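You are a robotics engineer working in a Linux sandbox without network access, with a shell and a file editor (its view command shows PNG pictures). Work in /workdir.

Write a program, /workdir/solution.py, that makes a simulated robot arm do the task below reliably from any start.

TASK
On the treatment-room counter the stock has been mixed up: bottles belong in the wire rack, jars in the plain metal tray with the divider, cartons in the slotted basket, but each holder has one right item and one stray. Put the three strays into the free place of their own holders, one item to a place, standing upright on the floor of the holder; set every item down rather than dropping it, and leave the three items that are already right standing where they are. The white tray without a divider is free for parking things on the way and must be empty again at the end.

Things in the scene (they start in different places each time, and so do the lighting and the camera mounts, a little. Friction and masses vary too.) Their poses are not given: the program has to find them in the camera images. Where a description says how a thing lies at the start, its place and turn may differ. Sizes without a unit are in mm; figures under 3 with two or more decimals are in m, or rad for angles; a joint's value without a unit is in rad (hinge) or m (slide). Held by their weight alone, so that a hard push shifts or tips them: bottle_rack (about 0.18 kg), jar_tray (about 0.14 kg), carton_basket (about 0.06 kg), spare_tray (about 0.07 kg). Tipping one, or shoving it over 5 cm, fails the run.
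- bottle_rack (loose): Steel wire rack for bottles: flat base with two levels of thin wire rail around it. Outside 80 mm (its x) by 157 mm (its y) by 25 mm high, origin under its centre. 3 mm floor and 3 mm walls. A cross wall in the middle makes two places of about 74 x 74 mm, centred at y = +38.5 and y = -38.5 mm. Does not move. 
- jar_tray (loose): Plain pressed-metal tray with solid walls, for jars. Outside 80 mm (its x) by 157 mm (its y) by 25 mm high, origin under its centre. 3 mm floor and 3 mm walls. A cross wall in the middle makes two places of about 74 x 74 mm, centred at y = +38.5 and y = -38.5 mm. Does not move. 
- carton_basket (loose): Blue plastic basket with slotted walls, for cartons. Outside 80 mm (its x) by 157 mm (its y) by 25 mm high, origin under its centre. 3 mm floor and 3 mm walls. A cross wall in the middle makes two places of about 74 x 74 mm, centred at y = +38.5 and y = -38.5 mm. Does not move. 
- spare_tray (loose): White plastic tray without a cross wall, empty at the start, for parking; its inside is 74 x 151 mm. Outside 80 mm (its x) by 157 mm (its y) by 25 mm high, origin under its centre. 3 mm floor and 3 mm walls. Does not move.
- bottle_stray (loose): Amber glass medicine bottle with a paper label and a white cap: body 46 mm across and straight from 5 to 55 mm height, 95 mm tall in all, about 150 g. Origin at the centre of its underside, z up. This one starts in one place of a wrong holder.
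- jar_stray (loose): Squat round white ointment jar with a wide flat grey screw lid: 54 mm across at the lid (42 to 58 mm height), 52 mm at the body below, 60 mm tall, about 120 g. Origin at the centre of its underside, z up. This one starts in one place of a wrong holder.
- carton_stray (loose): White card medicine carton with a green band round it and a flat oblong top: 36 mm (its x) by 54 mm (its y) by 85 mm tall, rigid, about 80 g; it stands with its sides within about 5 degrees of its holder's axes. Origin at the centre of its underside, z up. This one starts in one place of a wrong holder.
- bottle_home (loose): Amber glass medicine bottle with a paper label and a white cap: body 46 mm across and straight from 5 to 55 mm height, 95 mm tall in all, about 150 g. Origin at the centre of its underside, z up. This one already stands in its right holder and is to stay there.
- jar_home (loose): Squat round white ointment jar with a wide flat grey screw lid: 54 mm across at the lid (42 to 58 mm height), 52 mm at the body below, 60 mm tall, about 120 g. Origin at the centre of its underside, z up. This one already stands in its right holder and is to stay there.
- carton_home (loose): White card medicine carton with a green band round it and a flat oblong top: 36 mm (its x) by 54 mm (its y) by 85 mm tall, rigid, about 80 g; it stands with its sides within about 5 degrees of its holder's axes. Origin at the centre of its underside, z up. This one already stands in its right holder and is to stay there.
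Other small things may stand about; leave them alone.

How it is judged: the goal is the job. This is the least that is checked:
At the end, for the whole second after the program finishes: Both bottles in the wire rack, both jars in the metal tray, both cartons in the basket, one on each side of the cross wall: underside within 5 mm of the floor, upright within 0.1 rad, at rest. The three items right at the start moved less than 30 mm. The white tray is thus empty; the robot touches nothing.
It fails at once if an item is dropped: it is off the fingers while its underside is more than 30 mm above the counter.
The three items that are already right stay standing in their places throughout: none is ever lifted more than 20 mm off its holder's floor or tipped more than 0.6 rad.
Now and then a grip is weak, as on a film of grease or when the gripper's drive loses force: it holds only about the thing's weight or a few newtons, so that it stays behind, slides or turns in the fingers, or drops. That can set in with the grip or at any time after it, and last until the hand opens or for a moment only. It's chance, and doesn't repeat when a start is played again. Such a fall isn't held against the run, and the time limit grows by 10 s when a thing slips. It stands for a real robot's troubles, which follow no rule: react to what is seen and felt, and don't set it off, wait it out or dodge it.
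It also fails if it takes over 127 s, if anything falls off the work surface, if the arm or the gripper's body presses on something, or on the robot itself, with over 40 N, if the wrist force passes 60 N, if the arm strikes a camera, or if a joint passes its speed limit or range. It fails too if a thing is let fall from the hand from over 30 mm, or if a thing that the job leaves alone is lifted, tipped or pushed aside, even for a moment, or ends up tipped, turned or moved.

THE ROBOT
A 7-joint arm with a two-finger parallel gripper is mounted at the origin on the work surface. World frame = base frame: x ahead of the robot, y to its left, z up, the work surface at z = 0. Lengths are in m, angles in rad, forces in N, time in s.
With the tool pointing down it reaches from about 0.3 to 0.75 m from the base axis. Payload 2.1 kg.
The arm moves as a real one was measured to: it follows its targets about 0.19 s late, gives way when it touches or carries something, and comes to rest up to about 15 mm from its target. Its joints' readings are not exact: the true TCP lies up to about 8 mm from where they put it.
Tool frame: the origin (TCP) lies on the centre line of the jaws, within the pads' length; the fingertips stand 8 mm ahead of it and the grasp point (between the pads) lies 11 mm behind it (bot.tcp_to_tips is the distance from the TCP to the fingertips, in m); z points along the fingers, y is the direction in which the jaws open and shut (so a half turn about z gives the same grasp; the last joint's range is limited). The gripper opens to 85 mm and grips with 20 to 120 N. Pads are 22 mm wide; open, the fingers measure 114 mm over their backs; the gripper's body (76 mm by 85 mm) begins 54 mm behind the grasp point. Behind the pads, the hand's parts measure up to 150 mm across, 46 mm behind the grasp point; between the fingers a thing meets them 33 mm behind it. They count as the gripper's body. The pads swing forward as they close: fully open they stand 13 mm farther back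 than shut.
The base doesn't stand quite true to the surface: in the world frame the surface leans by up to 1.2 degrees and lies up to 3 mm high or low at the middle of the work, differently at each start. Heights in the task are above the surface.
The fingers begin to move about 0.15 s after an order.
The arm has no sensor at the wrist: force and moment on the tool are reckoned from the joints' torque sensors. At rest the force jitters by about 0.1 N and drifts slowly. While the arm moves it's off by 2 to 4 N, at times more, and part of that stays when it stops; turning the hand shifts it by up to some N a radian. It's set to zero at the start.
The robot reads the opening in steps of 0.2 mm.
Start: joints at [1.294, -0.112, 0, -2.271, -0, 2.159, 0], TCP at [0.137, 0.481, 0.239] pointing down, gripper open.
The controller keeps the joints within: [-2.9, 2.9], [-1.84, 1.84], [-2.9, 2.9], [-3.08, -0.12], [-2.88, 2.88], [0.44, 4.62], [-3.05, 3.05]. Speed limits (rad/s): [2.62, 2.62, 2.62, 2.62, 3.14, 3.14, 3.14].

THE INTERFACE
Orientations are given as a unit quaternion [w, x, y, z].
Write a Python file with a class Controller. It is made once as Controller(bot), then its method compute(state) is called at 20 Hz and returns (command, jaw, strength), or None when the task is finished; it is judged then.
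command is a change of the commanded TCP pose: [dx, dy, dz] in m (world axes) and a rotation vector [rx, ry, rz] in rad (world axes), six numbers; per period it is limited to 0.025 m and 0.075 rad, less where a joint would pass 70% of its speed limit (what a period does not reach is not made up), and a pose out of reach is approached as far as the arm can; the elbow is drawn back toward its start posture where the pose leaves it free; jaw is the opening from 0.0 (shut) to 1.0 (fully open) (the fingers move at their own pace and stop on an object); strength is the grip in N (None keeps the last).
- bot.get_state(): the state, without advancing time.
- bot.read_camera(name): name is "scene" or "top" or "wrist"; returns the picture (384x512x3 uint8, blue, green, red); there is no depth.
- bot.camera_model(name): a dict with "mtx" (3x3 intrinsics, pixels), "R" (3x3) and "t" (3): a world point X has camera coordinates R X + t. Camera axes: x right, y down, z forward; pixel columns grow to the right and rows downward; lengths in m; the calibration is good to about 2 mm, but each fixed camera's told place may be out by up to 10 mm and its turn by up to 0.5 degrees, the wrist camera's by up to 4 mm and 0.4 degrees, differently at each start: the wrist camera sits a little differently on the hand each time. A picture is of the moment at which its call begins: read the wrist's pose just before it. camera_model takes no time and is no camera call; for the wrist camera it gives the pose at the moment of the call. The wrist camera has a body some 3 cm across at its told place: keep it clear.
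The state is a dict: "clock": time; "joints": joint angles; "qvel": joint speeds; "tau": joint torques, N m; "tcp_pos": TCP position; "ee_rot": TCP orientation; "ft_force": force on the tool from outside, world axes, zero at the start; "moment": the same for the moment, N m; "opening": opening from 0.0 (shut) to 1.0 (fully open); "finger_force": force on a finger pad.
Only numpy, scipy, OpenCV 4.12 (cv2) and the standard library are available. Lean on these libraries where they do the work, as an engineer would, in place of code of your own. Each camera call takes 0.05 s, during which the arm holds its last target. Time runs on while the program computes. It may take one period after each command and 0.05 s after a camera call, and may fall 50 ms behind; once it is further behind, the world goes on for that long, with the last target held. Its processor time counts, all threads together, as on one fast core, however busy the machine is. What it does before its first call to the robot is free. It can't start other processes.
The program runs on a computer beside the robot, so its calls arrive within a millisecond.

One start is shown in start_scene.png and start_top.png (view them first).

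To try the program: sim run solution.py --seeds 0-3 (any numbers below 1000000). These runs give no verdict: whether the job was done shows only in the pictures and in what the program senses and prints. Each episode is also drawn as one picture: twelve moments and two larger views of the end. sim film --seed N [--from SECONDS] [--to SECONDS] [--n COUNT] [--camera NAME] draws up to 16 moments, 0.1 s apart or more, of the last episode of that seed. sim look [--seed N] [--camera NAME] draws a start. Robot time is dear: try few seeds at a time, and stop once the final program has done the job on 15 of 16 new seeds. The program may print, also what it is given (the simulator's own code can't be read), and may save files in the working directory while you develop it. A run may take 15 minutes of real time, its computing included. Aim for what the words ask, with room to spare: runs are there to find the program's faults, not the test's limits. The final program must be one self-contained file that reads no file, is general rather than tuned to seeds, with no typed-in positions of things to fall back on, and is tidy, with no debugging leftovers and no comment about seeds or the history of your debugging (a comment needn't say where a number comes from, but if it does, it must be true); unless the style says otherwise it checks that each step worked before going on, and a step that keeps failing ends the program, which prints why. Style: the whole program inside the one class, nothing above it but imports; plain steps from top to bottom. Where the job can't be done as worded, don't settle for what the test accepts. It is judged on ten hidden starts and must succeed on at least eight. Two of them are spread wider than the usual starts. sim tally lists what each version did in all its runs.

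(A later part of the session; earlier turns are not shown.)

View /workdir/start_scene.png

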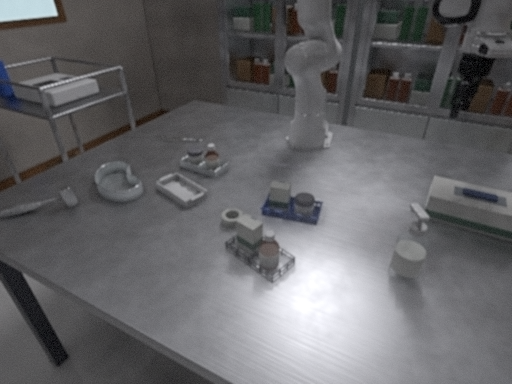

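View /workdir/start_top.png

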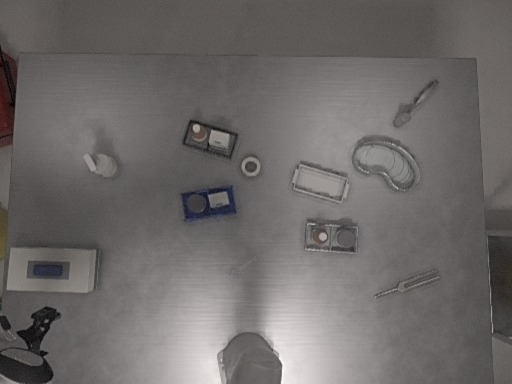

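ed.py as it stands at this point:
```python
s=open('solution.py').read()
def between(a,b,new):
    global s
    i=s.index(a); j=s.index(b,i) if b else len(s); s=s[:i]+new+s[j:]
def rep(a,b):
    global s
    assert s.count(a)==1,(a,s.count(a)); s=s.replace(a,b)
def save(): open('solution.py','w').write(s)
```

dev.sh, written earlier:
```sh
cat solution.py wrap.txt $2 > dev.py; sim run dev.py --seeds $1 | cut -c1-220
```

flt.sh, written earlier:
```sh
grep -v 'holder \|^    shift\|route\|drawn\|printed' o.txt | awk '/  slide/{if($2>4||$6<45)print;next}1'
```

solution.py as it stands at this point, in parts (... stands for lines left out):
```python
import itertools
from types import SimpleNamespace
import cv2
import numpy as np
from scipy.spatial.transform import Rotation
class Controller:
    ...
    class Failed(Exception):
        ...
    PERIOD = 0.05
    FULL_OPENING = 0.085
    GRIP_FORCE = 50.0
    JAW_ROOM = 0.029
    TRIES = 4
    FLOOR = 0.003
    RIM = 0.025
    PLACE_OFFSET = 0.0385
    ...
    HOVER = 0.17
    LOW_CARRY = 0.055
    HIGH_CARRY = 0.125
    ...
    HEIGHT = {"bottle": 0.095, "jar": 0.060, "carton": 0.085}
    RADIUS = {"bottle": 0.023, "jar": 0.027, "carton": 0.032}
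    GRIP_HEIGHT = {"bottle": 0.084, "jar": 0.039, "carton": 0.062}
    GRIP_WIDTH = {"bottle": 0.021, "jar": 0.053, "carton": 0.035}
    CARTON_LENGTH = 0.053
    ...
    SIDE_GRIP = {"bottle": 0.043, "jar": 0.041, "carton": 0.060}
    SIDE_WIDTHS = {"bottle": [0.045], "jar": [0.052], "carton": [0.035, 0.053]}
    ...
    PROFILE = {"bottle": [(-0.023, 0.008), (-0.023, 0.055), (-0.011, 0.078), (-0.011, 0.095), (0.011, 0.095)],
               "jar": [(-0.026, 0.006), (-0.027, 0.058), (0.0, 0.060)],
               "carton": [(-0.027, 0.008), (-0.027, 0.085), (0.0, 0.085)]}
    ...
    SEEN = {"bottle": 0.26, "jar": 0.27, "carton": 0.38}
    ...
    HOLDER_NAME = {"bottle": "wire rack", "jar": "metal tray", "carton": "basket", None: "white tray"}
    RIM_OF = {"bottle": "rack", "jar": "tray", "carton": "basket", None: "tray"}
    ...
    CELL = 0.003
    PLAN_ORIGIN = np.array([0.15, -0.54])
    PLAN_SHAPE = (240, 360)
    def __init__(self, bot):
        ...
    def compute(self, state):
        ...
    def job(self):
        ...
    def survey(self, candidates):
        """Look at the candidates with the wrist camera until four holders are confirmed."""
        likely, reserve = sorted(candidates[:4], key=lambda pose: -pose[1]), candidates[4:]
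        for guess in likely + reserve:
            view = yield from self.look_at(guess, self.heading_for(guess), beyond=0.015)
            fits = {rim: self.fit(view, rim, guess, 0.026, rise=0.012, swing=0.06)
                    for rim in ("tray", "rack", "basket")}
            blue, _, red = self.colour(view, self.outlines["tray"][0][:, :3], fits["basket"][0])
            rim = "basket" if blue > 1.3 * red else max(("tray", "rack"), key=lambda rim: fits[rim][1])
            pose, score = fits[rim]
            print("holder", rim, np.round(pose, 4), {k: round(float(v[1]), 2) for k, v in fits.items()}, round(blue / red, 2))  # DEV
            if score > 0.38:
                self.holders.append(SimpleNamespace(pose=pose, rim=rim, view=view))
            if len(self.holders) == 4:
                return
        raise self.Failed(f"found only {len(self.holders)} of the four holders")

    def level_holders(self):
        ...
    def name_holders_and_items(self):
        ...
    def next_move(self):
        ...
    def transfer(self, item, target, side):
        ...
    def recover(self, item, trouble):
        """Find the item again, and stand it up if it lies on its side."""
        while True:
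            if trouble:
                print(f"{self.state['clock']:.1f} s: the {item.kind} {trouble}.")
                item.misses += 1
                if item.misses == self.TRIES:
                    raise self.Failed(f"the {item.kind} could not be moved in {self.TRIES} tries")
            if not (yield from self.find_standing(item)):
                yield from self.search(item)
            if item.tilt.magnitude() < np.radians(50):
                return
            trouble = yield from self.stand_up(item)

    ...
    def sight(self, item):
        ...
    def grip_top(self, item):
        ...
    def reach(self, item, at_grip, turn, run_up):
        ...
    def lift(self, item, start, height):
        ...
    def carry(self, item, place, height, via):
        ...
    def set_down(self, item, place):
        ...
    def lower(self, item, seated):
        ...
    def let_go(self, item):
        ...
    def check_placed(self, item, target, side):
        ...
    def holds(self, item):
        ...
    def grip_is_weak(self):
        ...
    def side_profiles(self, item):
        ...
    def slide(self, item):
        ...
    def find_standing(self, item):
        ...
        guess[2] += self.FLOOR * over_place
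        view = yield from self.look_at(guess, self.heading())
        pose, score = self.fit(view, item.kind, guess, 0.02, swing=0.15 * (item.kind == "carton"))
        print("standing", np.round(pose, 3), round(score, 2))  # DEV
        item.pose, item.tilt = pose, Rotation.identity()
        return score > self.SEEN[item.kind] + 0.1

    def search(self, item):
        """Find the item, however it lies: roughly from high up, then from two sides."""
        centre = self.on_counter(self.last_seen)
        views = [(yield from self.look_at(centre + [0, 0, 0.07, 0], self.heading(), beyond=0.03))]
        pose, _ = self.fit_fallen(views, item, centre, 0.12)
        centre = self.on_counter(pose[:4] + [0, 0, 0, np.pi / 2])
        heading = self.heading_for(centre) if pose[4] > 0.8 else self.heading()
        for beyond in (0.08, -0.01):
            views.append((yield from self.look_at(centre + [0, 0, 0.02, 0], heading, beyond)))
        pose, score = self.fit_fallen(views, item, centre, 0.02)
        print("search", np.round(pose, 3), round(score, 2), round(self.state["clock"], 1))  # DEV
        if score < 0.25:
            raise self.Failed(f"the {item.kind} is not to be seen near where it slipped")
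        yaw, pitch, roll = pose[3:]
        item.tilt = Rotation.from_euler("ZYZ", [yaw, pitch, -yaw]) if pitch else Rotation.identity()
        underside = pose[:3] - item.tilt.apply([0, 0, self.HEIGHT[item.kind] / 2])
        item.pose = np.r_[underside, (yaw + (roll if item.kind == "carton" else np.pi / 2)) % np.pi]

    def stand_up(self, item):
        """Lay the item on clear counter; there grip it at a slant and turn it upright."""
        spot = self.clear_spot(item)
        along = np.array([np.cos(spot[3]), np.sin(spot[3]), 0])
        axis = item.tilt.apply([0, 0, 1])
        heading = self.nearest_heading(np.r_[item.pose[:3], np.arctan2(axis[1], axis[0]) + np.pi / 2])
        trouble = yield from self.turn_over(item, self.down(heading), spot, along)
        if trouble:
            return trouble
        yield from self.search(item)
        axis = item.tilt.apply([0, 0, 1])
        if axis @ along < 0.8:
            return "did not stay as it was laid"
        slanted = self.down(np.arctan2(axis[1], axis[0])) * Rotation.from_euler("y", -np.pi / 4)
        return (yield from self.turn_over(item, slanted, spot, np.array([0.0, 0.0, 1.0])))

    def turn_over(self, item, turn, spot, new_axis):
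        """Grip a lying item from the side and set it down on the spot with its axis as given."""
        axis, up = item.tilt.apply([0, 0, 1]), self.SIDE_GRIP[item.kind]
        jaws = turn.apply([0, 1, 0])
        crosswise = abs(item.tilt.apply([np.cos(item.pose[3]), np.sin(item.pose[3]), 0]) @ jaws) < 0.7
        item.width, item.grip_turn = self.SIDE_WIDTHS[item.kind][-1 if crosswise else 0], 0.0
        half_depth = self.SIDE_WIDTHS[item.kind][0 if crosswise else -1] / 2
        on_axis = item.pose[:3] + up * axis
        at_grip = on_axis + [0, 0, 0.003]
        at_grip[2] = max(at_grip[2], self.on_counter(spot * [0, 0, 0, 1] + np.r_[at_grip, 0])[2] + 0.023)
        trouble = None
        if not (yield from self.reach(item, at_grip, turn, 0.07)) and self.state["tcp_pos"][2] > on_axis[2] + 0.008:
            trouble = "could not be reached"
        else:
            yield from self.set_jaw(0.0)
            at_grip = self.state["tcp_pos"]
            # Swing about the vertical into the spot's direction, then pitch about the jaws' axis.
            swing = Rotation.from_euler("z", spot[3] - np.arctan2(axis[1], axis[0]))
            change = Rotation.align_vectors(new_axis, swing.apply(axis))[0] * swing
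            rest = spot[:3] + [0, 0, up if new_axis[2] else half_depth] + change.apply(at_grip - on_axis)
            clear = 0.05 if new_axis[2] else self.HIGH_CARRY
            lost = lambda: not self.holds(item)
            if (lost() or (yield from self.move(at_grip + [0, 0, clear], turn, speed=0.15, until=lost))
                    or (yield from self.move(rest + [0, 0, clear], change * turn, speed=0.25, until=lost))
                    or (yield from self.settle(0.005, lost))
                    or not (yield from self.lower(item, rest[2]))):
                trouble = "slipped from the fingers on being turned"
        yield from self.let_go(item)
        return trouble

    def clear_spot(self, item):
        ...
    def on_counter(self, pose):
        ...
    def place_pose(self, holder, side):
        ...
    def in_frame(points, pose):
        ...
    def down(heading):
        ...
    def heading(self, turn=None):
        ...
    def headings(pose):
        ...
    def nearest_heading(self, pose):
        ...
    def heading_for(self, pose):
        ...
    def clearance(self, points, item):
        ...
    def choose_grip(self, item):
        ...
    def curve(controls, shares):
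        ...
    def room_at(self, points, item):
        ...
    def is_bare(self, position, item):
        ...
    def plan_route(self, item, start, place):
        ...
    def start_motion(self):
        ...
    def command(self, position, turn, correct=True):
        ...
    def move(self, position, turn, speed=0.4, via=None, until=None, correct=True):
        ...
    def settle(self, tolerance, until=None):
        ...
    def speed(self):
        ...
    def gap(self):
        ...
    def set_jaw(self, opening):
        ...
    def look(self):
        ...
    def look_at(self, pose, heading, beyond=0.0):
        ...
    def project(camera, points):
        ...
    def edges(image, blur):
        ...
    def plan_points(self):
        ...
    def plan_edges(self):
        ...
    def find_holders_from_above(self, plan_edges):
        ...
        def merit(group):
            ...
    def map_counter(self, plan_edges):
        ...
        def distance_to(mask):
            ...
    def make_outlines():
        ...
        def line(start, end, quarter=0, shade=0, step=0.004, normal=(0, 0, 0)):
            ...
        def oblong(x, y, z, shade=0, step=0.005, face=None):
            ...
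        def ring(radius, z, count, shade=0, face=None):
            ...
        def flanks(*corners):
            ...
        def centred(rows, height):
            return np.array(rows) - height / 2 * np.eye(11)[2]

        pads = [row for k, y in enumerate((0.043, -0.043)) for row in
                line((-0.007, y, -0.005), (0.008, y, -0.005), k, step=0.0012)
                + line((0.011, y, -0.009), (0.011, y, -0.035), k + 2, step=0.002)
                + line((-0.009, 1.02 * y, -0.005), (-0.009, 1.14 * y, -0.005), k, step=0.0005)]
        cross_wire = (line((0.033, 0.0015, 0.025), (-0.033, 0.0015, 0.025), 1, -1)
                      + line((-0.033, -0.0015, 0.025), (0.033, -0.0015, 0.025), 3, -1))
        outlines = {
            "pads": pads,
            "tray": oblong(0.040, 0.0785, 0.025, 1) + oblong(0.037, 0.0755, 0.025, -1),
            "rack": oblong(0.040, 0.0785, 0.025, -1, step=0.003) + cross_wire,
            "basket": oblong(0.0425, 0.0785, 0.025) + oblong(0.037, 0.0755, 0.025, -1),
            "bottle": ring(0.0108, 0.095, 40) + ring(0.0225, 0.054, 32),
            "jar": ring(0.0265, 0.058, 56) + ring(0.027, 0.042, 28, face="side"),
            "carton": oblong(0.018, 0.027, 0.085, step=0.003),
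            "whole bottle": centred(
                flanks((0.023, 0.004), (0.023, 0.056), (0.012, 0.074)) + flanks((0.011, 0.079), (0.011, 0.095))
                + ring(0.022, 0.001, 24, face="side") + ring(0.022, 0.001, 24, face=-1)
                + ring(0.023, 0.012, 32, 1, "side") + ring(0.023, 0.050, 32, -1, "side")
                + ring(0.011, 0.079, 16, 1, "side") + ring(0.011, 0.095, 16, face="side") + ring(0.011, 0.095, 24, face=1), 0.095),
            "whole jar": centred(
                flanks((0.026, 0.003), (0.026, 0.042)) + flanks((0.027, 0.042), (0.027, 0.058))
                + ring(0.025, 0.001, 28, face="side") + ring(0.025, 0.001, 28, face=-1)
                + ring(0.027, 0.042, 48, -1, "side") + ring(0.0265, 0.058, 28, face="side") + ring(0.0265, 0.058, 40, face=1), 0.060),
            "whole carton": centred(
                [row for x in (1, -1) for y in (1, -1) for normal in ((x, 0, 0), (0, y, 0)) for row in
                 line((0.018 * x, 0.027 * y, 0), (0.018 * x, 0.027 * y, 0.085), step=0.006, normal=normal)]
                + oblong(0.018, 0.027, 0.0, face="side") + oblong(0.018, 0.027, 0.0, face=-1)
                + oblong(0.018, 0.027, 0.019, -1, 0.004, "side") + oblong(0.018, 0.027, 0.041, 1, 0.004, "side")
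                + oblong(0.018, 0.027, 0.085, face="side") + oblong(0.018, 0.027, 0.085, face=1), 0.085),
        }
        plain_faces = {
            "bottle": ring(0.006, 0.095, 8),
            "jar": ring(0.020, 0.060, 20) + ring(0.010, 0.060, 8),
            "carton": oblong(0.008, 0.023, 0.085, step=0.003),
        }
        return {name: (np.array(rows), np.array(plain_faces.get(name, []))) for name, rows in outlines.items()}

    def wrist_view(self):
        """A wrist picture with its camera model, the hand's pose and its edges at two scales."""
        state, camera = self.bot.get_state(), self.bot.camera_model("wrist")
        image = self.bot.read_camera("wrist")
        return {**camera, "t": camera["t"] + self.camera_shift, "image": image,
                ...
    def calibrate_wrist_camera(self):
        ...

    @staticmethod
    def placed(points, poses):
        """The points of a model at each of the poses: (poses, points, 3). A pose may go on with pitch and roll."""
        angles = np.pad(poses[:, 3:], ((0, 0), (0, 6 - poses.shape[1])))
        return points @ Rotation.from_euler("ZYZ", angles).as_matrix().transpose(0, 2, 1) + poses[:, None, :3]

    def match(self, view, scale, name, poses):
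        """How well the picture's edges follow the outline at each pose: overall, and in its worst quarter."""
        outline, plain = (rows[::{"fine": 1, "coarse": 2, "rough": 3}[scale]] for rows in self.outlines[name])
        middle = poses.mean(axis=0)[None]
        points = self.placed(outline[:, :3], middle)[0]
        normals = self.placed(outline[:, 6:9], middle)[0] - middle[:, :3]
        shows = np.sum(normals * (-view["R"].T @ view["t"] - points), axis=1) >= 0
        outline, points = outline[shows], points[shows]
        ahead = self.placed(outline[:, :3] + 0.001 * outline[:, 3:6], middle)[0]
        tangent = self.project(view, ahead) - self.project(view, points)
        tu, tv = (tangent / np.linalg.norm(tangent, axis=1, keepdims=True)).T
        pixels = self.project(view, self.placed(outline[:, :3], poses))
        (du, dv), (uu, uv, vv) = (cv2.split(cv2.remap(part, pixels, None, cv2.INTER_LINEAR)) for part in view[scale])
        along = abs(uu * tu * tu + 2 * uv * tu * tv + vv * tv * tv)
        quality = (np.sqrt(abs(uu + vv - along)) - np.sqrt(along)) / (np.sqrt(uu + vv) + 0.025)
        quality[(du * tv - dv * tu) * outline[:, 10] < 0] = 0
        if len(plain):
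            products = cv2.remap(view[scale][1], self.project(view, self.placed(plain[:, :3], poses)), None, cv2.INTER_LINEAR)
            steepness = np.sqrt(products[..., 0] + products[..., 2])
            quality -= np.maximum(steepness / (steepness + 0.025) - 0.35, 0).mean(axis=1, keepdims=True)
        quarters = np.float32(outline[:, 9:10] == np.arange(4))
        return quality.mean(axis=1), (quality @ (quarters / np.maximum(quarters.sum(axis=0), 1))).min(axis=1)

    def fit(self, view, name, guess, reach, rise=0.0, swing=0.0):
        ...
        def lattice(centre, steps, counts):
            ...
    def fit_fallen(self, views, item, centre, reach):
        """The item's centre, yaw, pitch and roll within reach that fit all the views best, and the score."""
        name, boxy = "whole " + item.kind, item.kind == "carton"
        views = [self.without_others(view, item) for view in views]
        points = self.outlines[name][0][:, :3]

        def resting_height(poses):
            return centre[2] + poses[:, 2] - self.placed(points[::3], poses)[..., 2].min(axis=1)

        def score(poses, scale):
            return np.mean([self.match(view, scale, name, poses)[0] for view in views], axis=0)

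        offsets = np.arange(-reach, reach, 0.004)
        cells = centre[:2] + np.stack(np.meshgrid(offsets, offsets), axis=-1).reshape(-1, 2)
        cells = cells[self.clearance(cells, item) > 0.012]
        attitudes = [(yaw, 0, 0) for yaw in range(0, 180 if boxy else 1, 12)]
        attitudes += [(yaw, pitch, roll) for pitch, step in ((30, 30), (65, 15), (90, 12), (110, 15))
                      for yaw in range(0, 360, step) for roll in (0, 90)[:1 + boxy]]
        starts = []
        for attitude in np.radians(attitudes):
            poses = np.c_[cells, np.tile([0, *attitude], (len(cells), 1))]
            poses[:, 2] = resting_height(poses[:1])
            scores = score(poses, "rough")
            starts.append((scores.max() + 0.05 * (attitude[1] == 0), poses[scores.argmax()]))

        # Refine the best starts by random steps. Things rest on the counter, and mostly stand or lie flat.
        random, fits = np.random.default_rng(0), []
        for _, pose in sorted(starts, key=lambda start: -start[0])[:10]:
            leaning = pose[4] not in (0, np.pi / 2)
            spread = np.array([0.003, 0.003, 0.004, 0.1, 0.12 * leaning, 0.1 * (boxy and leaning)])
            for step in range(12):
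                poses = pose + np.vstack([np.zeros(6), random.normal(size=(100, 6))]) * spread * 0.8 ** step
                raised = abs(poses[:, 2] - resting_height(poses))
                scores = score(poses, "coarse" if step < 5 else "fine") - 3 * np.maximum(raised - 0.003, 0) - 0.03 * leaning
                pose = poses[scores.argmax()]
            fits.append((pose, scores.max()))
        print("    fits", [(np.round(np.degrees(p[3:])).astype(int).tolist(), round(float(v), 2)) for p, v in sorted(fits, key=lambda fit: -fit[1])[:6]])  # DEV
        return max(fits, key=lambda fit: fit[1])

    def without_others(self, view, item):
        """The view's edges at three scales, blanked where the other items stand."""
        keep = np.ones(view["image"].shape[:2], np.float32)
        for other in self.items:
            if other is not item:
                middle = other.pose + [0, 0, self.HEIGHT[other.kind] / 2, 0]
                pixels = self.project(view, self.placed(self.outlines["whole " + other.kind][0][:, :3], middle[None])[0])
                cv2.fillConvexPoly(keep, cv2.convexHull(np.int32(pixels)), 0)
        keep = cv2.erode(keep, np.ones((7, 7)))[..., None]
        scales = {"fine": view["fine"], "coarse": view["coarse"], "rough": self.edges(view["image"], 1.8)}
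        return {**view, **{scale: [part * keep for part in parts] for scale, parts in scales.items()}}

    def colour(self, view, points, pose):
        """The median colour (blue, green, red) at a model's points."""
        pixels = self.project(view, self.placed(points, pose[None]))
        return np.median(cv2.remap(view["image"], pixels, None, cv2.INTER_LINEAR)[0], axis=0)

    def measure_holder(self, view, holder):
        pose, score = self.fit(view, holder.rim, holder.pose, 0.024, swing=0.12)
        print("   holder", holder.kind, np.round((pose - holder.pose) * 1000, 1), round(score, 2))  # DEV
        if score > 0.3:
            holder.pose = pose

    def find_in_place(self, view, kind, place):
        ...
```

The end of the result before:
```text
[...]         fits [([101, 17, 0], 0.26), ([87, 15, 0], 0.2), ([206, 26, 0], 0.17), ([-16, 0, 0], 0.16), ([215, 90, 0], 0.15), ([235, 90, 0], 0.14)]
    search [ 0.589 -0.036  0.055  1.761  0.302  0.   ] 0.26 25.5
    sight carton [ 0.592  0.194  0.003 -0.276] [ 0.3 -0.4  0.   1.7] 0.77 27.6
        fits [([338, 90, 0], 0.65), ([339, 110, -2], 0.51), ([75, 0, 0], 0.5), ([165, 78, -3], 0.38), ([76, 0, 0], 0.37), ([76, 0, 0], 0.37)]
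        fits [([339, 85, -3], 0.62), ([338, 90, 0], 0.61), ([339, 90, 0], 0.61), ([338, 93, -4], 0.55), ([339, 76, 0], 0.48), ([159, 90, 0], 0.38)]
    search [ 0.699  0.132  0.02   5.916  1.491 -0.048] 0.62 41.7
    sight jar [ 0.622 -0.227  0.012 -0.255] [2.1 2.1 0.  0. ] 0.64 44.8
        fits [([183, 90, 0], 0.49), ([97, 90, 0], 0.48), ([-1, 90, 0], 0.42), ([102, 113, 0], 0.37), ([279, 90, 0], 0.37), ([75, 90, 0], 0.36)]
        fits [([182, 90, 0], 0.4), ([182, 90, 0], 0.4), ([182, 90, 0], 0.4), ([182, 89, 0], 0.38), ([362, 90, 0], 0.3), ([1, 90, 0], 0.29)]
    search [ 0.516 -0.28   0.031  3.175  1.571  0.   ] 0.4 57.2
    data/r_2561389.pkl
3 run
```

```bash
cd /workdir; cat > off8.py <<'E'
import pickle,glob,cv2,numpy as np,time,sys
from types import SimpleNamespace as N
from solution import Controller
class B:
    def camera_model(s,n): return s.cam
    def get_state(s): return s.st
    def read_camera(s,n): return s.im
rows=[]
for f in sorted(glob.glob('data/f_*')):
    cases,mid,slope=pickle.load(open(f,'rb'))
    for (kind,last,others,shift),pics in cases:
        b=B(); c=Controller(b); c.middle,c.slope,c.camera_shift=mid,slope,shift
        it=N(kind=kind); c.items=[N(kind=k,pose=p) for k,p in others]+[it]; V=[]
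        for n,b.st,b.cam,b.im in pics: V.append(c.wrist_view())
        t=time.process_time(); print(kind)
        p,s=c.fit_fallen(V[:1],it,c.on_counter(last),0.12); p,s=c.fit_fallen(V,it,c.on_counter(p[:4]),0.02); print(np.round(p,3),round(time.process_time()-t,1))
        o=c.outlines['whole '+kind][0]; P=c.placed(o[:,:3],p[None])[0]; Nn=c.placed(o[:,6:9],p[None])[0]-p[:3]; row=[]
        for k,v in enumerate(V):
            if k==0: row.append(cv2.resize(v['image'],(400,300))); continue
            big=cv2.resize(v['image'],None,fx=2,fy=2,interpolation=cv2.INTER_CUBIC)
            for q in c.project(v,P[np.sum(Nn*(-v['R'].T@v['t']-P),1)>=0]): cv2.circle(big,tuple(int(round(x)) for x in q*2+.5),1,(0,0,255),-1)
            u=c.project(v,p[:3])*2; row.append(cv2.getRectSubPix(big,(250,300),(float(u[0]),float(u[1]))))
        rows.append(np.hstack(row))
if len(rows)%2: rows.append(rows[0]*0)
cv2.imwrite('v1.png',np.vstack([np.hstack(rows[i:i+2]) for i in range(0,len(rows),2)]))
E
OMP_NUM_THREADS=1 python3 off8.py | grep -v fits
```

View /workdir/v1.png

```text
bottle
[ 0.589 -0.036  0.055  1.761  0.302  0.   ] 1.9
carton
[ 0.699  0.132  0.02   5.916  1.491 -0.048] 4.0
jar
[ 0.516 -0.28   0.031  3.175  1.571  0.   ] 1.7
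bottle
[0.5   0.16  0.021 3.383 1.571 0.   ] 1.8
carton
[ 0.484 -0.083  0.036  3.276  1.248  0.098] 3.4
jar
[ 0.44  -0.212  0.037  3.45   1.571  0.   ] 1.6
bottle
[ 0.701 -0.03   0.039  6.153  1.375  0.   ] 1.7
carton
[0.31  0.138 0.018 2.742 1.571 0.   ] 3.6
jar
[0.498 0.191 0.042 3.173 0.945 0.   ] 1.5
```

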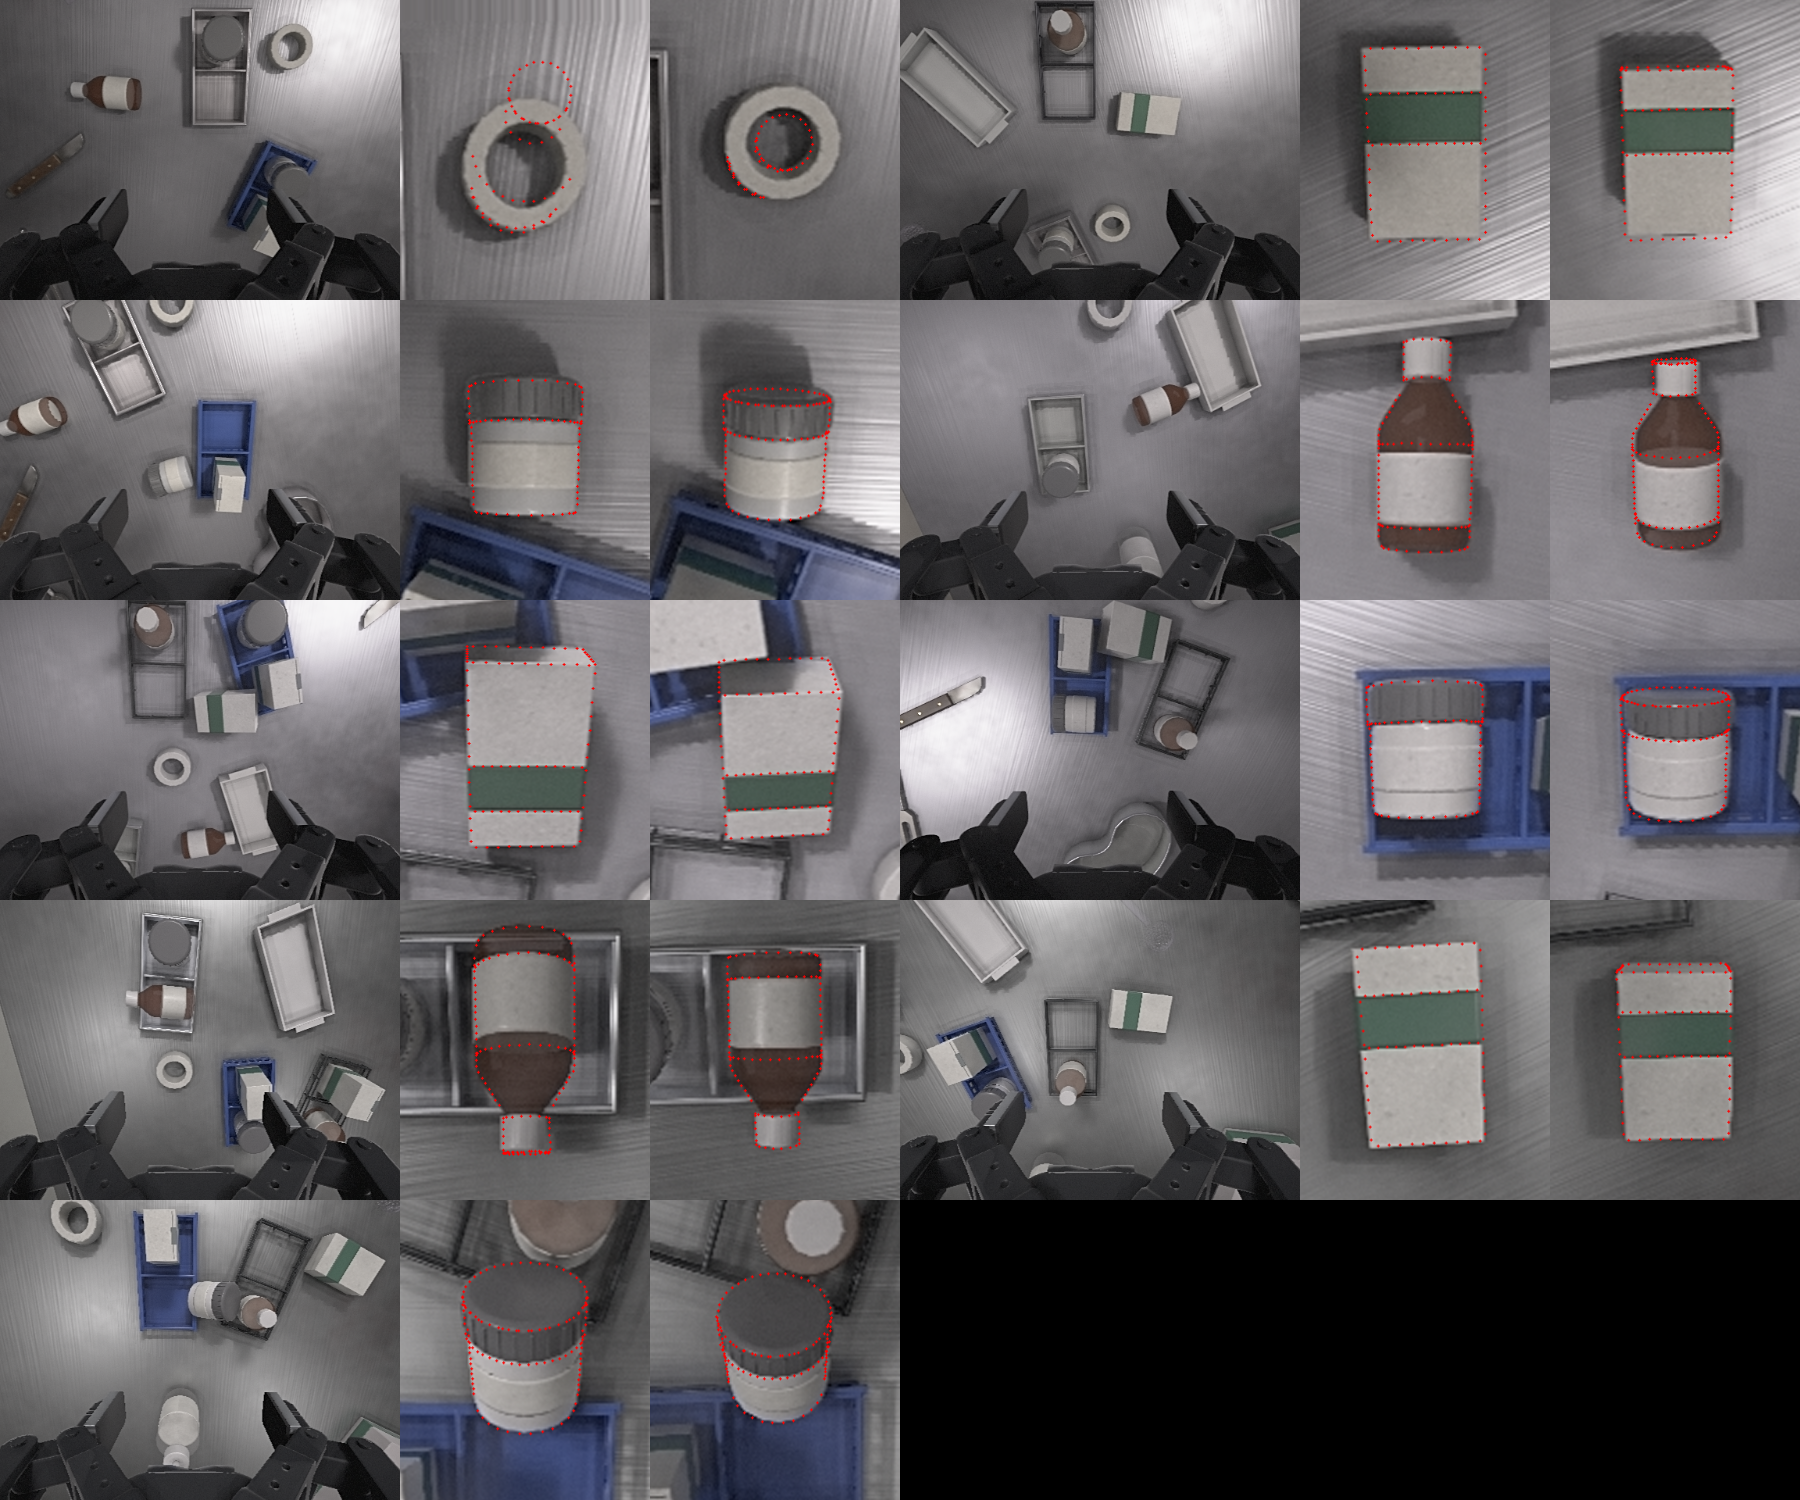

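```bash
cd /workdir; python3 - <<'E'
from ed import *
rep("ring(0.023, 0.050, 32, -1","ring(0.023, 0.0455, 32, -1")
rep('''    def match(self''','''    def sample(self, view, image, points, poses):
        """The image's channels at a model's points in each of the poses: (channels, poses, points)."""
        angles = np.pad(poses[:, 3:], ((0, 0), (0, 6 - poses.shape[1])))
        frames = np.dstack([Rotation.from_euler("ZYZ", angles).as_matrix(), poses[:, :3] + view["R"].T @ view["t"]])
        matrices = np.float32(view["mtx"] @ view["R"] @ frames).transpose(1, 0, 2)
        u, v, depth = matrices @ np.float32(np.vstack([points.T, np.ones(len(points))]))
        return cv2.split(cv2.remap(image, u / depth, v / depth, cv2.INTER_LINEAR))

    def match(self''')
between("        pixels = self.project(view, self.placed(outline[:, :3], poses))","        along = abs(",'''        du, dv, uu, vv = self.sample(view, view[scale], outline[:, :3], poses)
''')
import ed
# keep the five edge channels in two images
rep("        du, dv, uu, vv = self.sample(view, view[scale], outline[:, :3], poses)\n","        (du, dv), (uu, uv, vv) = (self.sample(view, part, outline[:, :3], poses) for part in view[scale])\n")
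between("            products = cv2.remap(view[scale][1]","            quality -=",'''            uu, _, vv = self.sample(view, view[scale][1], plain[:, :3], poses)
            steepness = np.sqrt(uu + vv)
''')
rep("* outline[:, 10] < 0]","* np.float32(outline[:, 10]) < 0]")
between("    def colour(self","    def measure_holder","")
rep('''blue, _, red = self.colour(view, self.outlines["tray"][0][:, :3], fits["basket"][0])''','''colours = self.sample(view, view["image"], self.outlines["tray"][0][:, :3], fits["basket"][0][None])
            blue, _, red = np.median(colours, axis=(1, 2))''')
between("        cells = cells[self.clearance","        attitudes = [",'''        spots = np.c_[cells, np.full(len(cells), centre[2] + self.RIM), np.zeros(len(cells))]
        uu, _, vv = self.sample(views[0], views[0]["rough"][1], points[::8], spots)
        _, to_clutter, to_item = self.room_at(cells, item) + self.RADIUS[item.kind]
        cells = cells[(np.sqrt(uu + vv).max(axis=1) > 0.03) & (to_clutter > 0.008) & (to_item > 0.012)]
        print("    cells", len(cells))  # DEV
        if not len(cells):
            return np.r_[centre, 0, 0], 0.0
''')
between("    def search(self","        yaw, pitch, roll = pose[3:]",'''    def search(self, item, near=False):
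        """Find the item, however it lies: roughly from high up, unless it should be near, then from two sides."""
        centre, heading = self.on_counter(self.last_seen), self.heading()
        for wide in (not near, True):
            if wide:
                view = yield from self.look_at(centre + [0, 0, 0.08, 0], heading, beyond=0.03)
                pose, _ = self.fit_fallen([view], item, centre, 0.17)
                centre = self.on_counter(pose[:4] + [0, 0, 0, np.pi / 2])
                if not 0.27 < np.linalg.norm(centre[:2]) < 0.78:
                    raise self.Failed(f"the {item.kind} has got out of reach")
                heading = self.heading_for(centre) if pose[4] > 0.8 else heading
            views = []
            for beyond in (0.07, -0.01):
                views.append((yield from self.look_at(centre + [0, 0, 0.02, 0], heading, beyond)))
            pose, score = self.fit_fallen(views, item, centre, 0.024)
            print("search", np.round(pose, 3), round(score, 2), round(self.state["clock"], 1))  # DEV
            if score > 0.33:
                break
        else:
            raise self.Failed(f"the {item.kind} is not to be seen near where it slipped")
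''')
rep('''        yield from self.search(item)
        axis =''','''        yield from self.search(item, near=True)
        axis =''')
rep("        at_grip[2] = max(at_grip[2], self.on_counter(spot * [0, 0, 0, 1] + np.r_[at_grip, 0])[2] + 0.023)","        at_grip[2] = max(at_grip[2], self.on_counter(np.r_[at_grip, 0])[2] + 0.021)")
save()
E
sed -i 's/b=B(); c=Controller(b); c.middle/b=B(); c=Controller(b); c.to_holder=c.to_clutter=np.ones(c.PLAN_SHAPE); c.middle/; s/0.12); p,s=c.fit_fallen(V,/0.17); p,s=c.fit_fallen(V[1:],/; s/,0.02); print(np.round(p,3),/,0.024); print(np.round(p,3),round(s,2),/' off8.py;  OMP_NUM_THREADS=1 python3 off8.py | cut -c1-150
```

```text
bottle
    cells 3897
    fits [([183, 90, 0], 0.62), ([183, 90, 0], 0.62), ([184, 90, 0], 0.62), ([183, 91, 0], 0.59), ([184, 90, 0], 0.59), ([208, 28, 0], 0.38)]
    cells 143
    fits [([181, 90, 0], 0.4), ([183, 90, 0], 0.4), ([183, 90, 0], 0.39), ([183, 90, 0], 0.39), ([185, 85, 0], 0.33), ([188, 107, 0], 0.3)]
[ 0.339 -0.139  0.03   3.165  1.571  0.   ] 0.4 1.9
carton
    cells 4925
    fits [([339, 90, 0], 0.65), ([164, 0, 0], 0.65), ([-16, 0, 0], 0.65), ([164, 0, 0], 0.65), ([74, 0, 0], 0.58), ([75, 0, 0], 0.58)]
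    cells 144
    fits [([339, 90, 0], 0.65), ([339, 90, 0], 0.65), ([340, 82, -5], 0.56), ([338, 90, 90], 0.46), ([159, 90, 0], 0.44), ([69, 0, 0], 0.32)]
[0.697 0.134 0.017 5.914 1.571 0.   ] 0.65 4.7
jar
    cells 4466
    fits [([279, 90, 0], 0.5), ([183, 90, 0], 0.49), ([99, 90, 0], 0.47), ([-3, 104, 0], 0.42), ([186, 90, 0], 0.42), ([184, 62, 0], 0.37)]
    cells 144
    fits [([9, 96, 0], 0.36), ([187, 109, 0], 0.34), ([186, 84, 0], 0.32), ([8, 72, 0], 0.32), ([94, 90, 0], 0.32), ([277, 90, 0], 0.32)]
[ 0.491 -0.142  0.041  0.153  1.683  0.   ] 0.36 2.0
bottle
    cells 4020
    fits [([193, 90, 0], 0.61), ([193, 90, 0], 0.61), ([193, 93, 0], 0.57), ([190, 107, 0], 0.44), ([14, 90, 0], 0.41), ([208, 31, 0], 0.31)]
    cells 139
    fits [([193, 90, 0], 0.63), ([193, 90, 0], 0.63), ([193, 90, 0], 0.63), ([194, 92, 0], 0.61), ([193, 93, 0], 0.61), ([193, 90, 0], 0.57)]
[0.5   0.16  0.024 3.373 1.571 0.   ] 0.63 1.9
carton
    cells 5272
    fits [([237, 31, 91], 0.46), ([191, 90, 0], 0.43), ([191, 90, 0], 0.43), ([92, 0, 0], 0.38), ([8, 0, 0], 0.33), ([290, 90, 90], 0.28)]
    cells 144
    fits [([245, 90, 90], 0.22), ([70, 90, 90], 0.19), ([91, 0, 0], 0.18), ([81, 0, 0], 0.18), ([158, 0, 0], 0.17), ([158, 0, 0], 0.16)]
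[0.66  0.096 0.03  4.281 1.571 1.571] 0.22 5.2
jar
    cells 4518
    fits [([198, 90, 0], 0.67), ([196, 85, 0], 0.6), ([17, 90, 0], 0.57), ([18, 90, 0], 0.54), ([14, 122, 0], 0.49), ([107, 90, 0], 0.38)]
    cells 144
    fits [([196, 90, 0], 0.59), ([197, 90, 0], 0.59), ([17, 90, 0], 0.57), ([17, 90, 0], 0.57), ([197, 91, 0], 0.57), ([16, 96, 0], 0.55)]
[ 0.441 -0.211  0.034  3.425  1.571  0.   ] 0.59 2.0
bottle
    cells 4724
    fits [([-8, 81, 0], 0.6), ([-7, 90, 0], 0.52), ([353, 90, 0], 0.51), ([265, 27, 0], 0.48), ([350, 71, 0], 0.46), ([246, 28, 0], 0.46)]
    cells 144
    fits [([-8, 80, 0], 0.52), ([-8, 81, 0], 0.52), ([353, 80, 0], 0.52), ([-9, 90, 0], 0.41), ([351, 90, 0], 0.41), ([-8, 90, 0], 0.41)]
[ 0.7   -0.03   0.038 -0.134  1.399  0.   ] 0.52 2.3
carton
    cells 4476
    fits [([157, 90, 0], 0.66), ([256, 67, 88], 0.43), ([78, 90, 90], 0.42), ([256, 90, 90], 0.42), ([79, 113, 92], 0.41), ([164, 0, 0], 0.38)]
    cells 144
    fits [([157, 90, 0], 0.76), ([157, 90, 0], 0.76), ([157, 90, 0], 0.76), ([158, 84, -2], 0.67), ([337, 90, 0], 0.51), ([157, 90, 90], 0.49)]
[0.31  0.138 0.019 2.746 1.571 0.   ] 0.76 4.6
jar
    cells 4944
    fits [([180, 57, 0], 0.49), ([199, 19, 0], 0.46), ([311, 17, 0], 0.41), ([229, 29, 0], 0.4), ([176, 28, 0], 0.4), ([-6, 0, 0], 0.33)]
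    cells 144
    fits [([182, 53, 0], 0.46), ([182, 53, 0], 0.45), ([181, 55, 0], 0.43), ([2, 133, 0], 0.41), ([4, 129, 0], 0.41), ([155, 17, 0], 0.3)]
[0.498 0.191 0.042 3.179 0.922 0.   ] 0.46 2.3
```

```bash
cd /workdir; python3 - <<'E'
from ed import *
rep('''        }
        plain_faces''','''            "tones of bottle": centred(ring(0.023, 0.020, 12, 1, "side") + ring(0.023, 0.038, 12, 1, "side")
                                       + ring(0.023, 0.052, 12, -1, "side") + ring(0.017, 0.067, 12, -1, "side"), 0.095),
            "tones of jar": centred(ring(0.026, 0.016, 12, 1, "side") + ring(0.026, 0.028, 12, 1, "side")
                                    + ring(0.027, 0.050, 24, -1, "side"), 0.060),
            "tones of carton": centred([row for z, shade in ((0.010, 1), (0.030, -1), (0.055, 1))
                                        for row in oblong(0.018, 0.027, z, shade, 0.011, "side")], 0.085),
        }
        plain_faces''')
rep("                + ring(0.027, 0.042, 48, -1,","""                + ring(0.026, 0.011, 24, face="side") + ring(0.026, 0.033, 24, face="side")
                + ring(0.027, 0.042, 48, -1,""")
rep("return np.mean([self.match(view, scale, name, poses)[0] for view in views], axis=0)",
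    "return np.mean([self.match(view, scale, name, poses)[0] + 0.2 * self.contrast(view, item.kind, poses)\n                            for view in views], axis=0) - 0.3 * np.linalg.norm(poses[:, :2] - centre[:2], axis=1)")
rep("    def without_others",'''    def contrast(self, view, kind, poses):
        """From -1 to 1: how much lighter the item's light parts are than its dark ones, at each pose."""
        tones = self.facing(view, self.outlines["tones of " + kind][0], poses, 0.4)
        light = tones[:, 10] > 0
        if light.all() or not light.any():
            return 0.6
        values, = self.sample(view, view["lightness"], tones[:, :3], poses)
        return np.clip((values[:, light].mean(axis=1) - values[:, ~light].mean(axis=1)) / 0.45, -1, 1)

    def without_others''')
rep('''        return {**view, **{scale: [part * keep for part in parts] for scale, parts in scales.items()}}''',
'''        return {**view, **{scale: [part * keep for part in parts] for scale, parts in scales.items()},
                "lightness": np.log(np.float32(view["image"].min(axis=2)) + 15)}''')
between("        middle = poses.mean(axis=0)[None]","        ahead = self.placed(",'''        outline = self.facing(view, outline, poses)
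        middle = poses.mean(axis=0)[None]
        points = self.placed(outline[:, :3], middle)[0]
''')
rep("    def match(self",'''    def facing(self, view, rows, poses, least=0.0):
        """The rows of a model whose faces are turned to the camera, at the poses' mean."""
        middle = poses.mean(axis=0)[None]
        sight = -view["R"].T @ view["t"] - self.placed(rows[:, :3], middle)[0]
        normals = self.placed(rows[:, 6:9], middle)[0] - middle[:, :3]
        return rows[np.sum(normals * sight, axis=1) >= least * np.linalg.norm(sight, axis=1)]

    def match(self''')
rep("if score > 0.33:","if score > 0.45:")
rep("offsets = np.arange(-reach, reach, 0.004)","offsets = np.arange(-reach, reach, 0.005 if reach > 0.1 else 0.004)")
rep("        cells = centre[:2] + np.stack(np.meshgrid(offsets, offsets), axis=-1).reshape(-1, 2)\n","        cells = centre[:2] + np.array([offset for offset in itertools.product(offsets, offsets) if np.hypot(*offset) < reach])\n")
rep("item, centre, 0.17)","item, centre, 0.18)")
save()
E
sed -i 's/0.17); p,s/0.18); p,s/' off8.py;  OMP_NUM_THREADS=1 python3 off8.py | cut -c1-150 | grep -v cells
```

```text
bottle
    fits [([183, 90, 0], 0.78), ([183, 90, 0], 0.78), ([184, 90, 0], 0.78), ([183, 92, 0], 0.75), ([184, 91, 0], 0.75), ([183, 78, 0], 0.61)]
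    fits [([181, 90, 0], 0.6), ([183, 90, 0], 0.59), ([183, 90, 0], 0.59), ([183, 90, 0], 0.59), ([186, 86, 0], 0.54), ([185, 85, 0], 0.53)]
[ 0.338 -0.139  0.029  3.164  1.571  0.   ] 0.6 1.8
carton
    fits [([339, 90, 0], 0.83), ([164, 0, 0], 0.76), ([164, 0, 0], 0.76), ([-16, 0, 0], 0.75), ([338, 107, -4], 0.69), ([337, 108, -5], 0.69)]
    fits [([339, 90, 0], 0.84), ([339, 90, 0], 0.84), ([339, 83, -3], 0.84), ([339, 90, 1], 0.81), ([340, 77, -5], 0.74), ([339, 90, 90], 0.66)]
[0.697 0.134 0.017 5.912 1.571 0.   ] 0.84 3.8
jar
    fits [([183, 90, 0], 0.61), ([-1, 90, 0], 0.54), ([-5, 100, 0], 0.48), ([147, 16, 0], 0.47), ([6, 0, 0], 0.43), ([172, 29, 0], 0.42)]
    fits [([181, 90, 0], 0.64), ([181, 90, 0], 0.64), ([181, 87, 0], 0.62), ([181, 88, 0], 0.62), ([182, 84, 0], 0.61), ([4, 122, 0], 0.46)]
[ 0.516 -0.28   0.031  3.164  1.571  0.   ] 0.64 1.8
bottle
    fits [([193, 90, 0], 0.78), ([193, 90, 0], 0.78), ([193, 90, 0], 0.78), ([193, 92, 0], 0.73), ([190, 109, 0], 0.6), ([14, 90, 0], 0.59)]
    fits [([193, 90, 0], 0.83), ([193, 90, 0], 0.83), ([193, 90, 0], 0.83), ([193, 90, 0], 0.83), ([193, 92, 0], 0.81), ([193, 92, 0], 0.81)]
[0.5   0.16  0.024 3.374 1.571 0.   ] 0.83 1.8
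carton
    fits [([189, 72, -3], 0.72), ([189, 72, -4], 0.72), ([190, 96, -7], 0.7), ([184, 118, -12], 0.69), ([191, 90, 0], 0.62), ([191, 90, 0], 0.62)]
    fits [([188, 71, 3], 0.83), ([188, 71, -2], 0.74), ([188, 75, 6], 0.69), ([188, 90, 0], 0.66), ([188, 90, 0], 0.66), ([189, 90, 90], 0.56)]
[ 0.484 -0.082  0.037  3.288  1.241  0.044] 0.83 4.0
jar
    fits [([198, 90, 0], 0.77), ([198, 90, 0], 0.77), ([198, 89, 0], 0.69), ([18, 90, 0], 0.66), ([17, 93, 0], 0.65), ([108, 104, 0], 0.59)]
    fits [([197, 90, 0], 0.73), ([197, 90, 0], 0.73), ([197, 91, 0], 0.7), ([197, 87, 0], 0.7), ([16, 90, 0], 0.68), ([17, 90, 0], 0.68)]
[ 0.44  -0.211  0.032  3.434  1.571  0.   ] 0.73 1.9
bottle
    fits [([-8, 79, 0], 0.78), ([352, 78, 0], 0.78), ([353, 90, 0], 0.71), ([-7, 90, 0], 0.69), ([245, 28, 0], 0.55), ([173, 90, 0], 0.5)]
    fits [([-7, 79, 0], 0.72), ([-9, 80, 0], 0.72), ([352, 81, 0], 0.72), ([-8, 80, 0], 0.72), ([352, 78, 0], 0.7), ([351, 90, 0], 0.61)]
[ 0.7   -0.03   0.037 -0.127  1.382  0.   ] 0.72 1.9
carton
    fits [([157, 90, 0], 0.84), ([157, 90, -5], 0.82), ([158, 77, -1], 0.81), ([157, 90, 90], 0.62), ([256, 90, 90], 0.6), ([78, 112, 92], 0.57)]
    fits [([157, 90, 0], 0.96), ([157, 90, 0], 0.96), ([157, 90, 0], 0.96), ([157, 91, 2], 0.92), ([158, 84, -5], 0.89), ([157, 84, -1], 0.88)]
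[0.31  0.138 0.02  2.746 1.571 0.   ] 0.96 3.6
jar
    fits [([180, 56, 0], 0.65), ([0, 0, 0], 0.57), ([171, 128, 0], 0.47), ([304, 16, 0], 0.43), ([56, 22, 0], 0.42), ([327, 27, 0], 0.39)]
    fits [([182, 53, 0], 0.64), ([182, 53, 0], 0.64), ([182, 53, 0], 0.64), ([362, 133, 0], 0.59), ([6, 121, 0], 0.46), ([8, 119, 0], 0.44)]
[0.498 0.191 0.043 3.185 0.923 0.   ] 0.64 1.9
```

```bash
cd /workdir; python3 - <<'E'
from ed import *
rep("        cross_wire = (","""        ribs = [row for c, s in zip(np.cos(np.arange(20) * np.pi / 10), np.sin(np.arange(20) * np.pi / 10))
                for row in line((0.027 * c, 0.027 * s, 0.044), (0.027 * c, 0.027 * s, 0.057), normal=(c, s, 0))]
        cross_wire = (""")
rep("flanks((0.027, 0.042), (0.027, 0.058))\n","flanks((0.027, 0.042), (0.027, 0.058)) + ribs\n")
save()
E
OMP_NUM_THREADS=1 python3 off8.py | cut -c1-150 | grep -v cells | grep -A3 '^jar'
cat > inject.txt <<'E'

Inner = Controller
class Controller(Inner):
    def carry(s, item, place, height, via):
        g=super().carry(item, place, height, via)
        rng=np.random.default_rng(int(s.middle[0]*1e6)); kind=KINDS[rng.integers(len(KINDS))]
        drop=item.kind==kind and not hasattr(s,'done'); k=0; p0=s.position[:2]
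        at=rng.choice([rng.uniform(0.012,0.04), np.linalg.norm(place[:2]-p0)-rng.uniform(0.04,0.09)])
        while True:
            try: c=next(g)
            except StopIteration as e: return e.value
            if drop and np.linalg.norm(s.state['tcp_pos'][:2]-p0)>at:
                if k==0: print('INJECT',item.kind,round(s.state['clock'],1),height); s.done=1
                k+=1; c=(c[0],(item.width+0.008)/0.085,c[2])
            yield c
E
for k in "22 bottle" "23 carton" "25 jar"; do set -- $k; (cat inject.txt; echo "KINDS=['$2']") > i2.txt; bash dev.sh $1 i2.txt > o.txt; bash flt.sh | grep -v 'cells\|margin'; grep drawn o.txt; done
```

```text
jar
    fits [([184, 90, 0], 0.59), ([184, 90, 0], 0.59), ([182, 87, 0], 0.57), ([-15, 25, 0], 0.41), ([169, 27, 0], 0.39), ([208, 39, 0], 0.38)]
    fits [([181, 90, 0], 0.63), ([181, 90, 0], 0.63), ([181, 87, 0], 0.61), ([181, 87, 0], 0.61), ([182, 86, 0], 0.6), ([181, 85, 0], 0.59)]
[ 0.516 -0.28   0.032  3.157  1.571  0.   ] 0.63 2.0
--
jar
    fits [([198, 90, 0], 0.72), ([198, 90, 0], 0.71), ([197, 91, 0], 0.69), ([197, 77, 0], 0.59), ([201, 105, 0], 0.57), ([16, 90, 0], 0.52)]
    fits [([197, 90, 0], 0.69), ([197, 90, 0], 0.69), ([197, 89, 0], 0.66), ([197, 90, 0], 0.66), ([197, 82, 0], 0.61), ([17, 90, 0], 0.56)]
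[ 0.44  -0.21   0.033  3.437  1.571  0.   ] 0.69 2.1
--
jar
    fits [([180, 57, 0], 0.59), ([4, 0, 0], 0.54), ([-4, 117, 0], 0.43), ([303, 24, 0], 0.38), ([64, 22, 0], 0.37), ([214, 20, 0], 0.37)]
    fits [([182, 53, 0], 0.61), ([183, 53, 0], 0.61), ([183, 53, 0], 0.61), ([180, 46, 0], 0.47), ([3, 117, 0], 0.41), ([359, 122, 0], 0.39)]
[0.498 0.191 0.042 3.183 0.925 0.   ] 0.61 2.2
seed 22: ran (120.28 s, 5.48 s of it while the program computed)
  peaks (forces smoothed over 0.04 s; joint_speed as a share of its limit): {'wrist_N': 7.9, 'joint_speed': 0.59}
    sight jar [0.453 0.111 0.005 0.256] [-1.4 -1.1  0.   0. ] 0.58 12.7
    contact [0.1 0.  5.5] 5.5
    placed jar [-1.4  2.1  0.   0. ] 0.52 25.3
    sight carton [ 0.436 -0.069  0.003  0.114] [0.6 0.  0.  3.6] 0.68 26.9
    contact [ 0.9 -0.1 -1.2] -1.2
    placed carton [2.4 0.8 0.  4.9] 0.83 38.0
    sight bottle [ 0.675  0.21   0.005 -0.302] [0.9 0.  0.  0. ] 0.45 40.0
    INJECT bottle 47.2 0.125
    48.0 s: the bottle slipped from the fingers on the way.
        fits [([230, 79, 0], 0.76), ([230, 78, 0], 0.76), ([229, 90, 0], 0.7), ([229, 90, 0], 0.7), ([48, 90, 0], 0.62), ([48, 90, 0], 0.61)]
        fits [([230, 82, 0], 0.77), ([230, 81, 0], 0.77), ([230, 90, 0], 0.66), ([230, 90, 0], 0.66), ([230, 90, 0], 0.66), ([189, 90, 0], 0.4)]
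    search [ 0.427 -0.084  0.031  4.016  1.431  0.   ] 0.77 53.0
    spot [ 0.489 -0.273] 1.06 0.005
        fits [([62, 90, 0], 0.78), ([62, 90, 0], 0.78), ([62, 90, 0], 0.78), ([62, 90, 0], 0.78), ([62, 92, 0], 0.75), ([62, 91, 0], 0.75)]
    search [ 0.487 -0.278  0.023  1.083  1.571  0.   ] 0.78 69.1
    standing [ 4.960e-01 -2.780e-01 -2.000e-03  2.632e+00] 0.48
    sight bottle [ 4.950e-01 -2.810e-01 -2.000e-03  2.632e+00] [-1.2 -3.   0.   0. ] 0.59 92.2
       slide 0 0.98 0.98 22.2 39.5
       slide 1 0.68 0.69 22.2 40.7
    contact [ 1.6 -0.6 -1.8] -1.8
    placed bottle [ 0.4 -0.1  0.   0. ] 0.59 103.3
    sight jar [ 0.646 -0.146  0.002  0.554] [ 2.5 -1.6  0.   0. ] 0.49 105.2
    contact [ 0.2  0.3 -4. ] -4.0
    placed jar [2.8 2.  0.  0. ] 0.49 118.8
    Done at 118.8 s: every item stands in its own holder.
    data/r_2594548.pkl
1 run
seed 22 drawn, picture: /workdir/pics/film_26_22.png
seed 23: ran (108.01 s, 6.81 s of it while the program computed)
  peaks (forces smoothed over 0.04 s; joint_speed as a share of its limit): {'wrist_N': 8.2, 'joint_speed': 0.45}
    sight jar [ 0.585 -0.213  0.012 -0.186] [-1.1  0.   0.   0. ] 0.58 12.0
    contact [ 0.4 -0.2  0.4] 0.4
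    placed jar [1.9 0.9 0.  0. ] 0.46 22.6
    sight carton [ 0.64   0.197  0.009 -0.345] [-0.  -0.2  0.  -7.4] 0.75 24.7
    INJECT carton 29.4 0.055
    30.7 s: the carton slipped from the fingers on the way.
        fits [([264, 90, 90], 0.72), ([262, 104, 93], 0.65), ([70, 118, 86], 0.61), ([250, 35, 95], 0.57), ([76, 0, 0], 0.48), ([80, 0, 0], 0.48)]
        fits [([262, 90, 90], 0.91), ([262, 90, 90], 0.91), ([262, 98, 89], 0.79), ([262, 100, 93], 0.7), ([263, 90, 0], 0.64), ([262, 92, 1], 0.61)]
    search [0.644 0.036 0.033 4.577 1.571 1.571] 0.91 36.2
    spot [0.7   0.021] -1.54 0.011
        fits [([273, 90, 90], 0.92), ([273, 90, 90], 0.92), ([273, 90, 90], 0.92), ([274, 96, 94], 0.8), ([272, 82, 94], 0.69), ([273, 90, 0], 0.64)]
    search [0.701 0.039 0.033 4.767 1.571 1.571] 0.92 50.2
    standing [0.698 0.013 0.009 0.007] 0.67
    sight carton [0.697 0.013 0.009 0.014] [-0.9  0.1  0.   7. ] 0.59 70.6
    contact [ 0.8 -0.8  0.7] 0.7
    placed carton [ 1.6 -0.3  0.   1.5] 0.82 81.8
    sight bottle [ 0.409  0.158  0.006 -0.091] [-0.2 -0.8  0.   0. ] 0.59 83.9
    contact [0.1 0.1 0.8] 0.8
    placed bottle [1.4 1.2 0.  0. ] 0.61 93.5
    sight jar [ 0.451 -0.123  0.01   0.254] [ 0.1 -3.8  0.   0. ] 0.54 95.5
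    contact [ 0.5 -0.2  1.6] 1.6
    placed jar [3.6 2.  0.  0. ] 0.45 106.6
    Done at 106.6 s: every item stands in its own holder.
    data/r_2607446.pkl
1 run
seed 23 drawn, picture: /workdir/pics/film_27_23.png
seed 25: ran (85.34 s, 4.64 s of it while the program computed)
  peaks (forces smoothed over 0.04 s; joint_speed as a share of its limit): {'wrist_N': 9.28, 'joint_speed': 0.43}
    sight jar [ 0.693 -0.193  0.008  0.219] [-1.6 -0.8  0.   0. ] 0.58 12.3
    INJECT jar 20.2 0.125
    21.1 s: the jar slipped from the fingers on the way.
    standing [0.606 0.223 0.005 3.35 ] 0.04
        fits [([-13, 0, 0], 0.58), ([26, 20, 0], 0.56), ([265, 28, 0], 0.42), ([277, 30, 0], 0.42), ([276, 55, 0], 0.38), ([240, 16, 0], 0.34)]
        fits [([-4, 0, 0], 0.62), ([240, -1, 0], 0.6), ([268, 16, 0], 0.52), ([122, 146, 0], 0.38), ([108, 90, 0], 0.37), ([107, 100, 0], 0.36)]
    search [ 0.53   0.149  0.027 -0.073  0.     0.   ] 0.62 26.5
    sight jar [ 0.529  0.148 -0.003  1.498] [-1.4 -0.8  0.   0. ] 0.53 30.5
    contact [ 1.2  1.1 -4.1] -4.1
    placed jar [ 8.4 -9.5  0.   0. ] 0.46 41.9
    sight carton [ 0.509 -0.153  0.006 -0.064] [-0.  -0.2  0.   3.2] 0.75 44.1
    contact [ 0.3 -0.2 -2.5] -2.5
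    placed carton [ 2.8 -1.7  0.  12.3] 0.71 55.9
    sight bottle [0.598 0.096 0.008 0.31 ] [0.9 0.2 0.  0. ] 0.54 57.7
    contact [ 0.9 -0.1  3.9] 3.9
    placed bottle [1.2 2.5 0.  0. ] 0.51 70.0
    sight jar [ 0.468  0.217  0.007 -0.011] [ 0.6 -0.7  0.   0. ] 0.46 73.1
       slide 20 0.08 0.55 50.0 53.0
    contact [1.8 0.6 0.1] -19.9
    placed jar [2.9 0.2 0.  0. ] 0.54 83.9
    Done at 83.9 s: every item stands in its own holder.
    data/r_2617608.pkl
1 run
seed 25 drawn, picture: /workdir/pics/film_28_25.png
```

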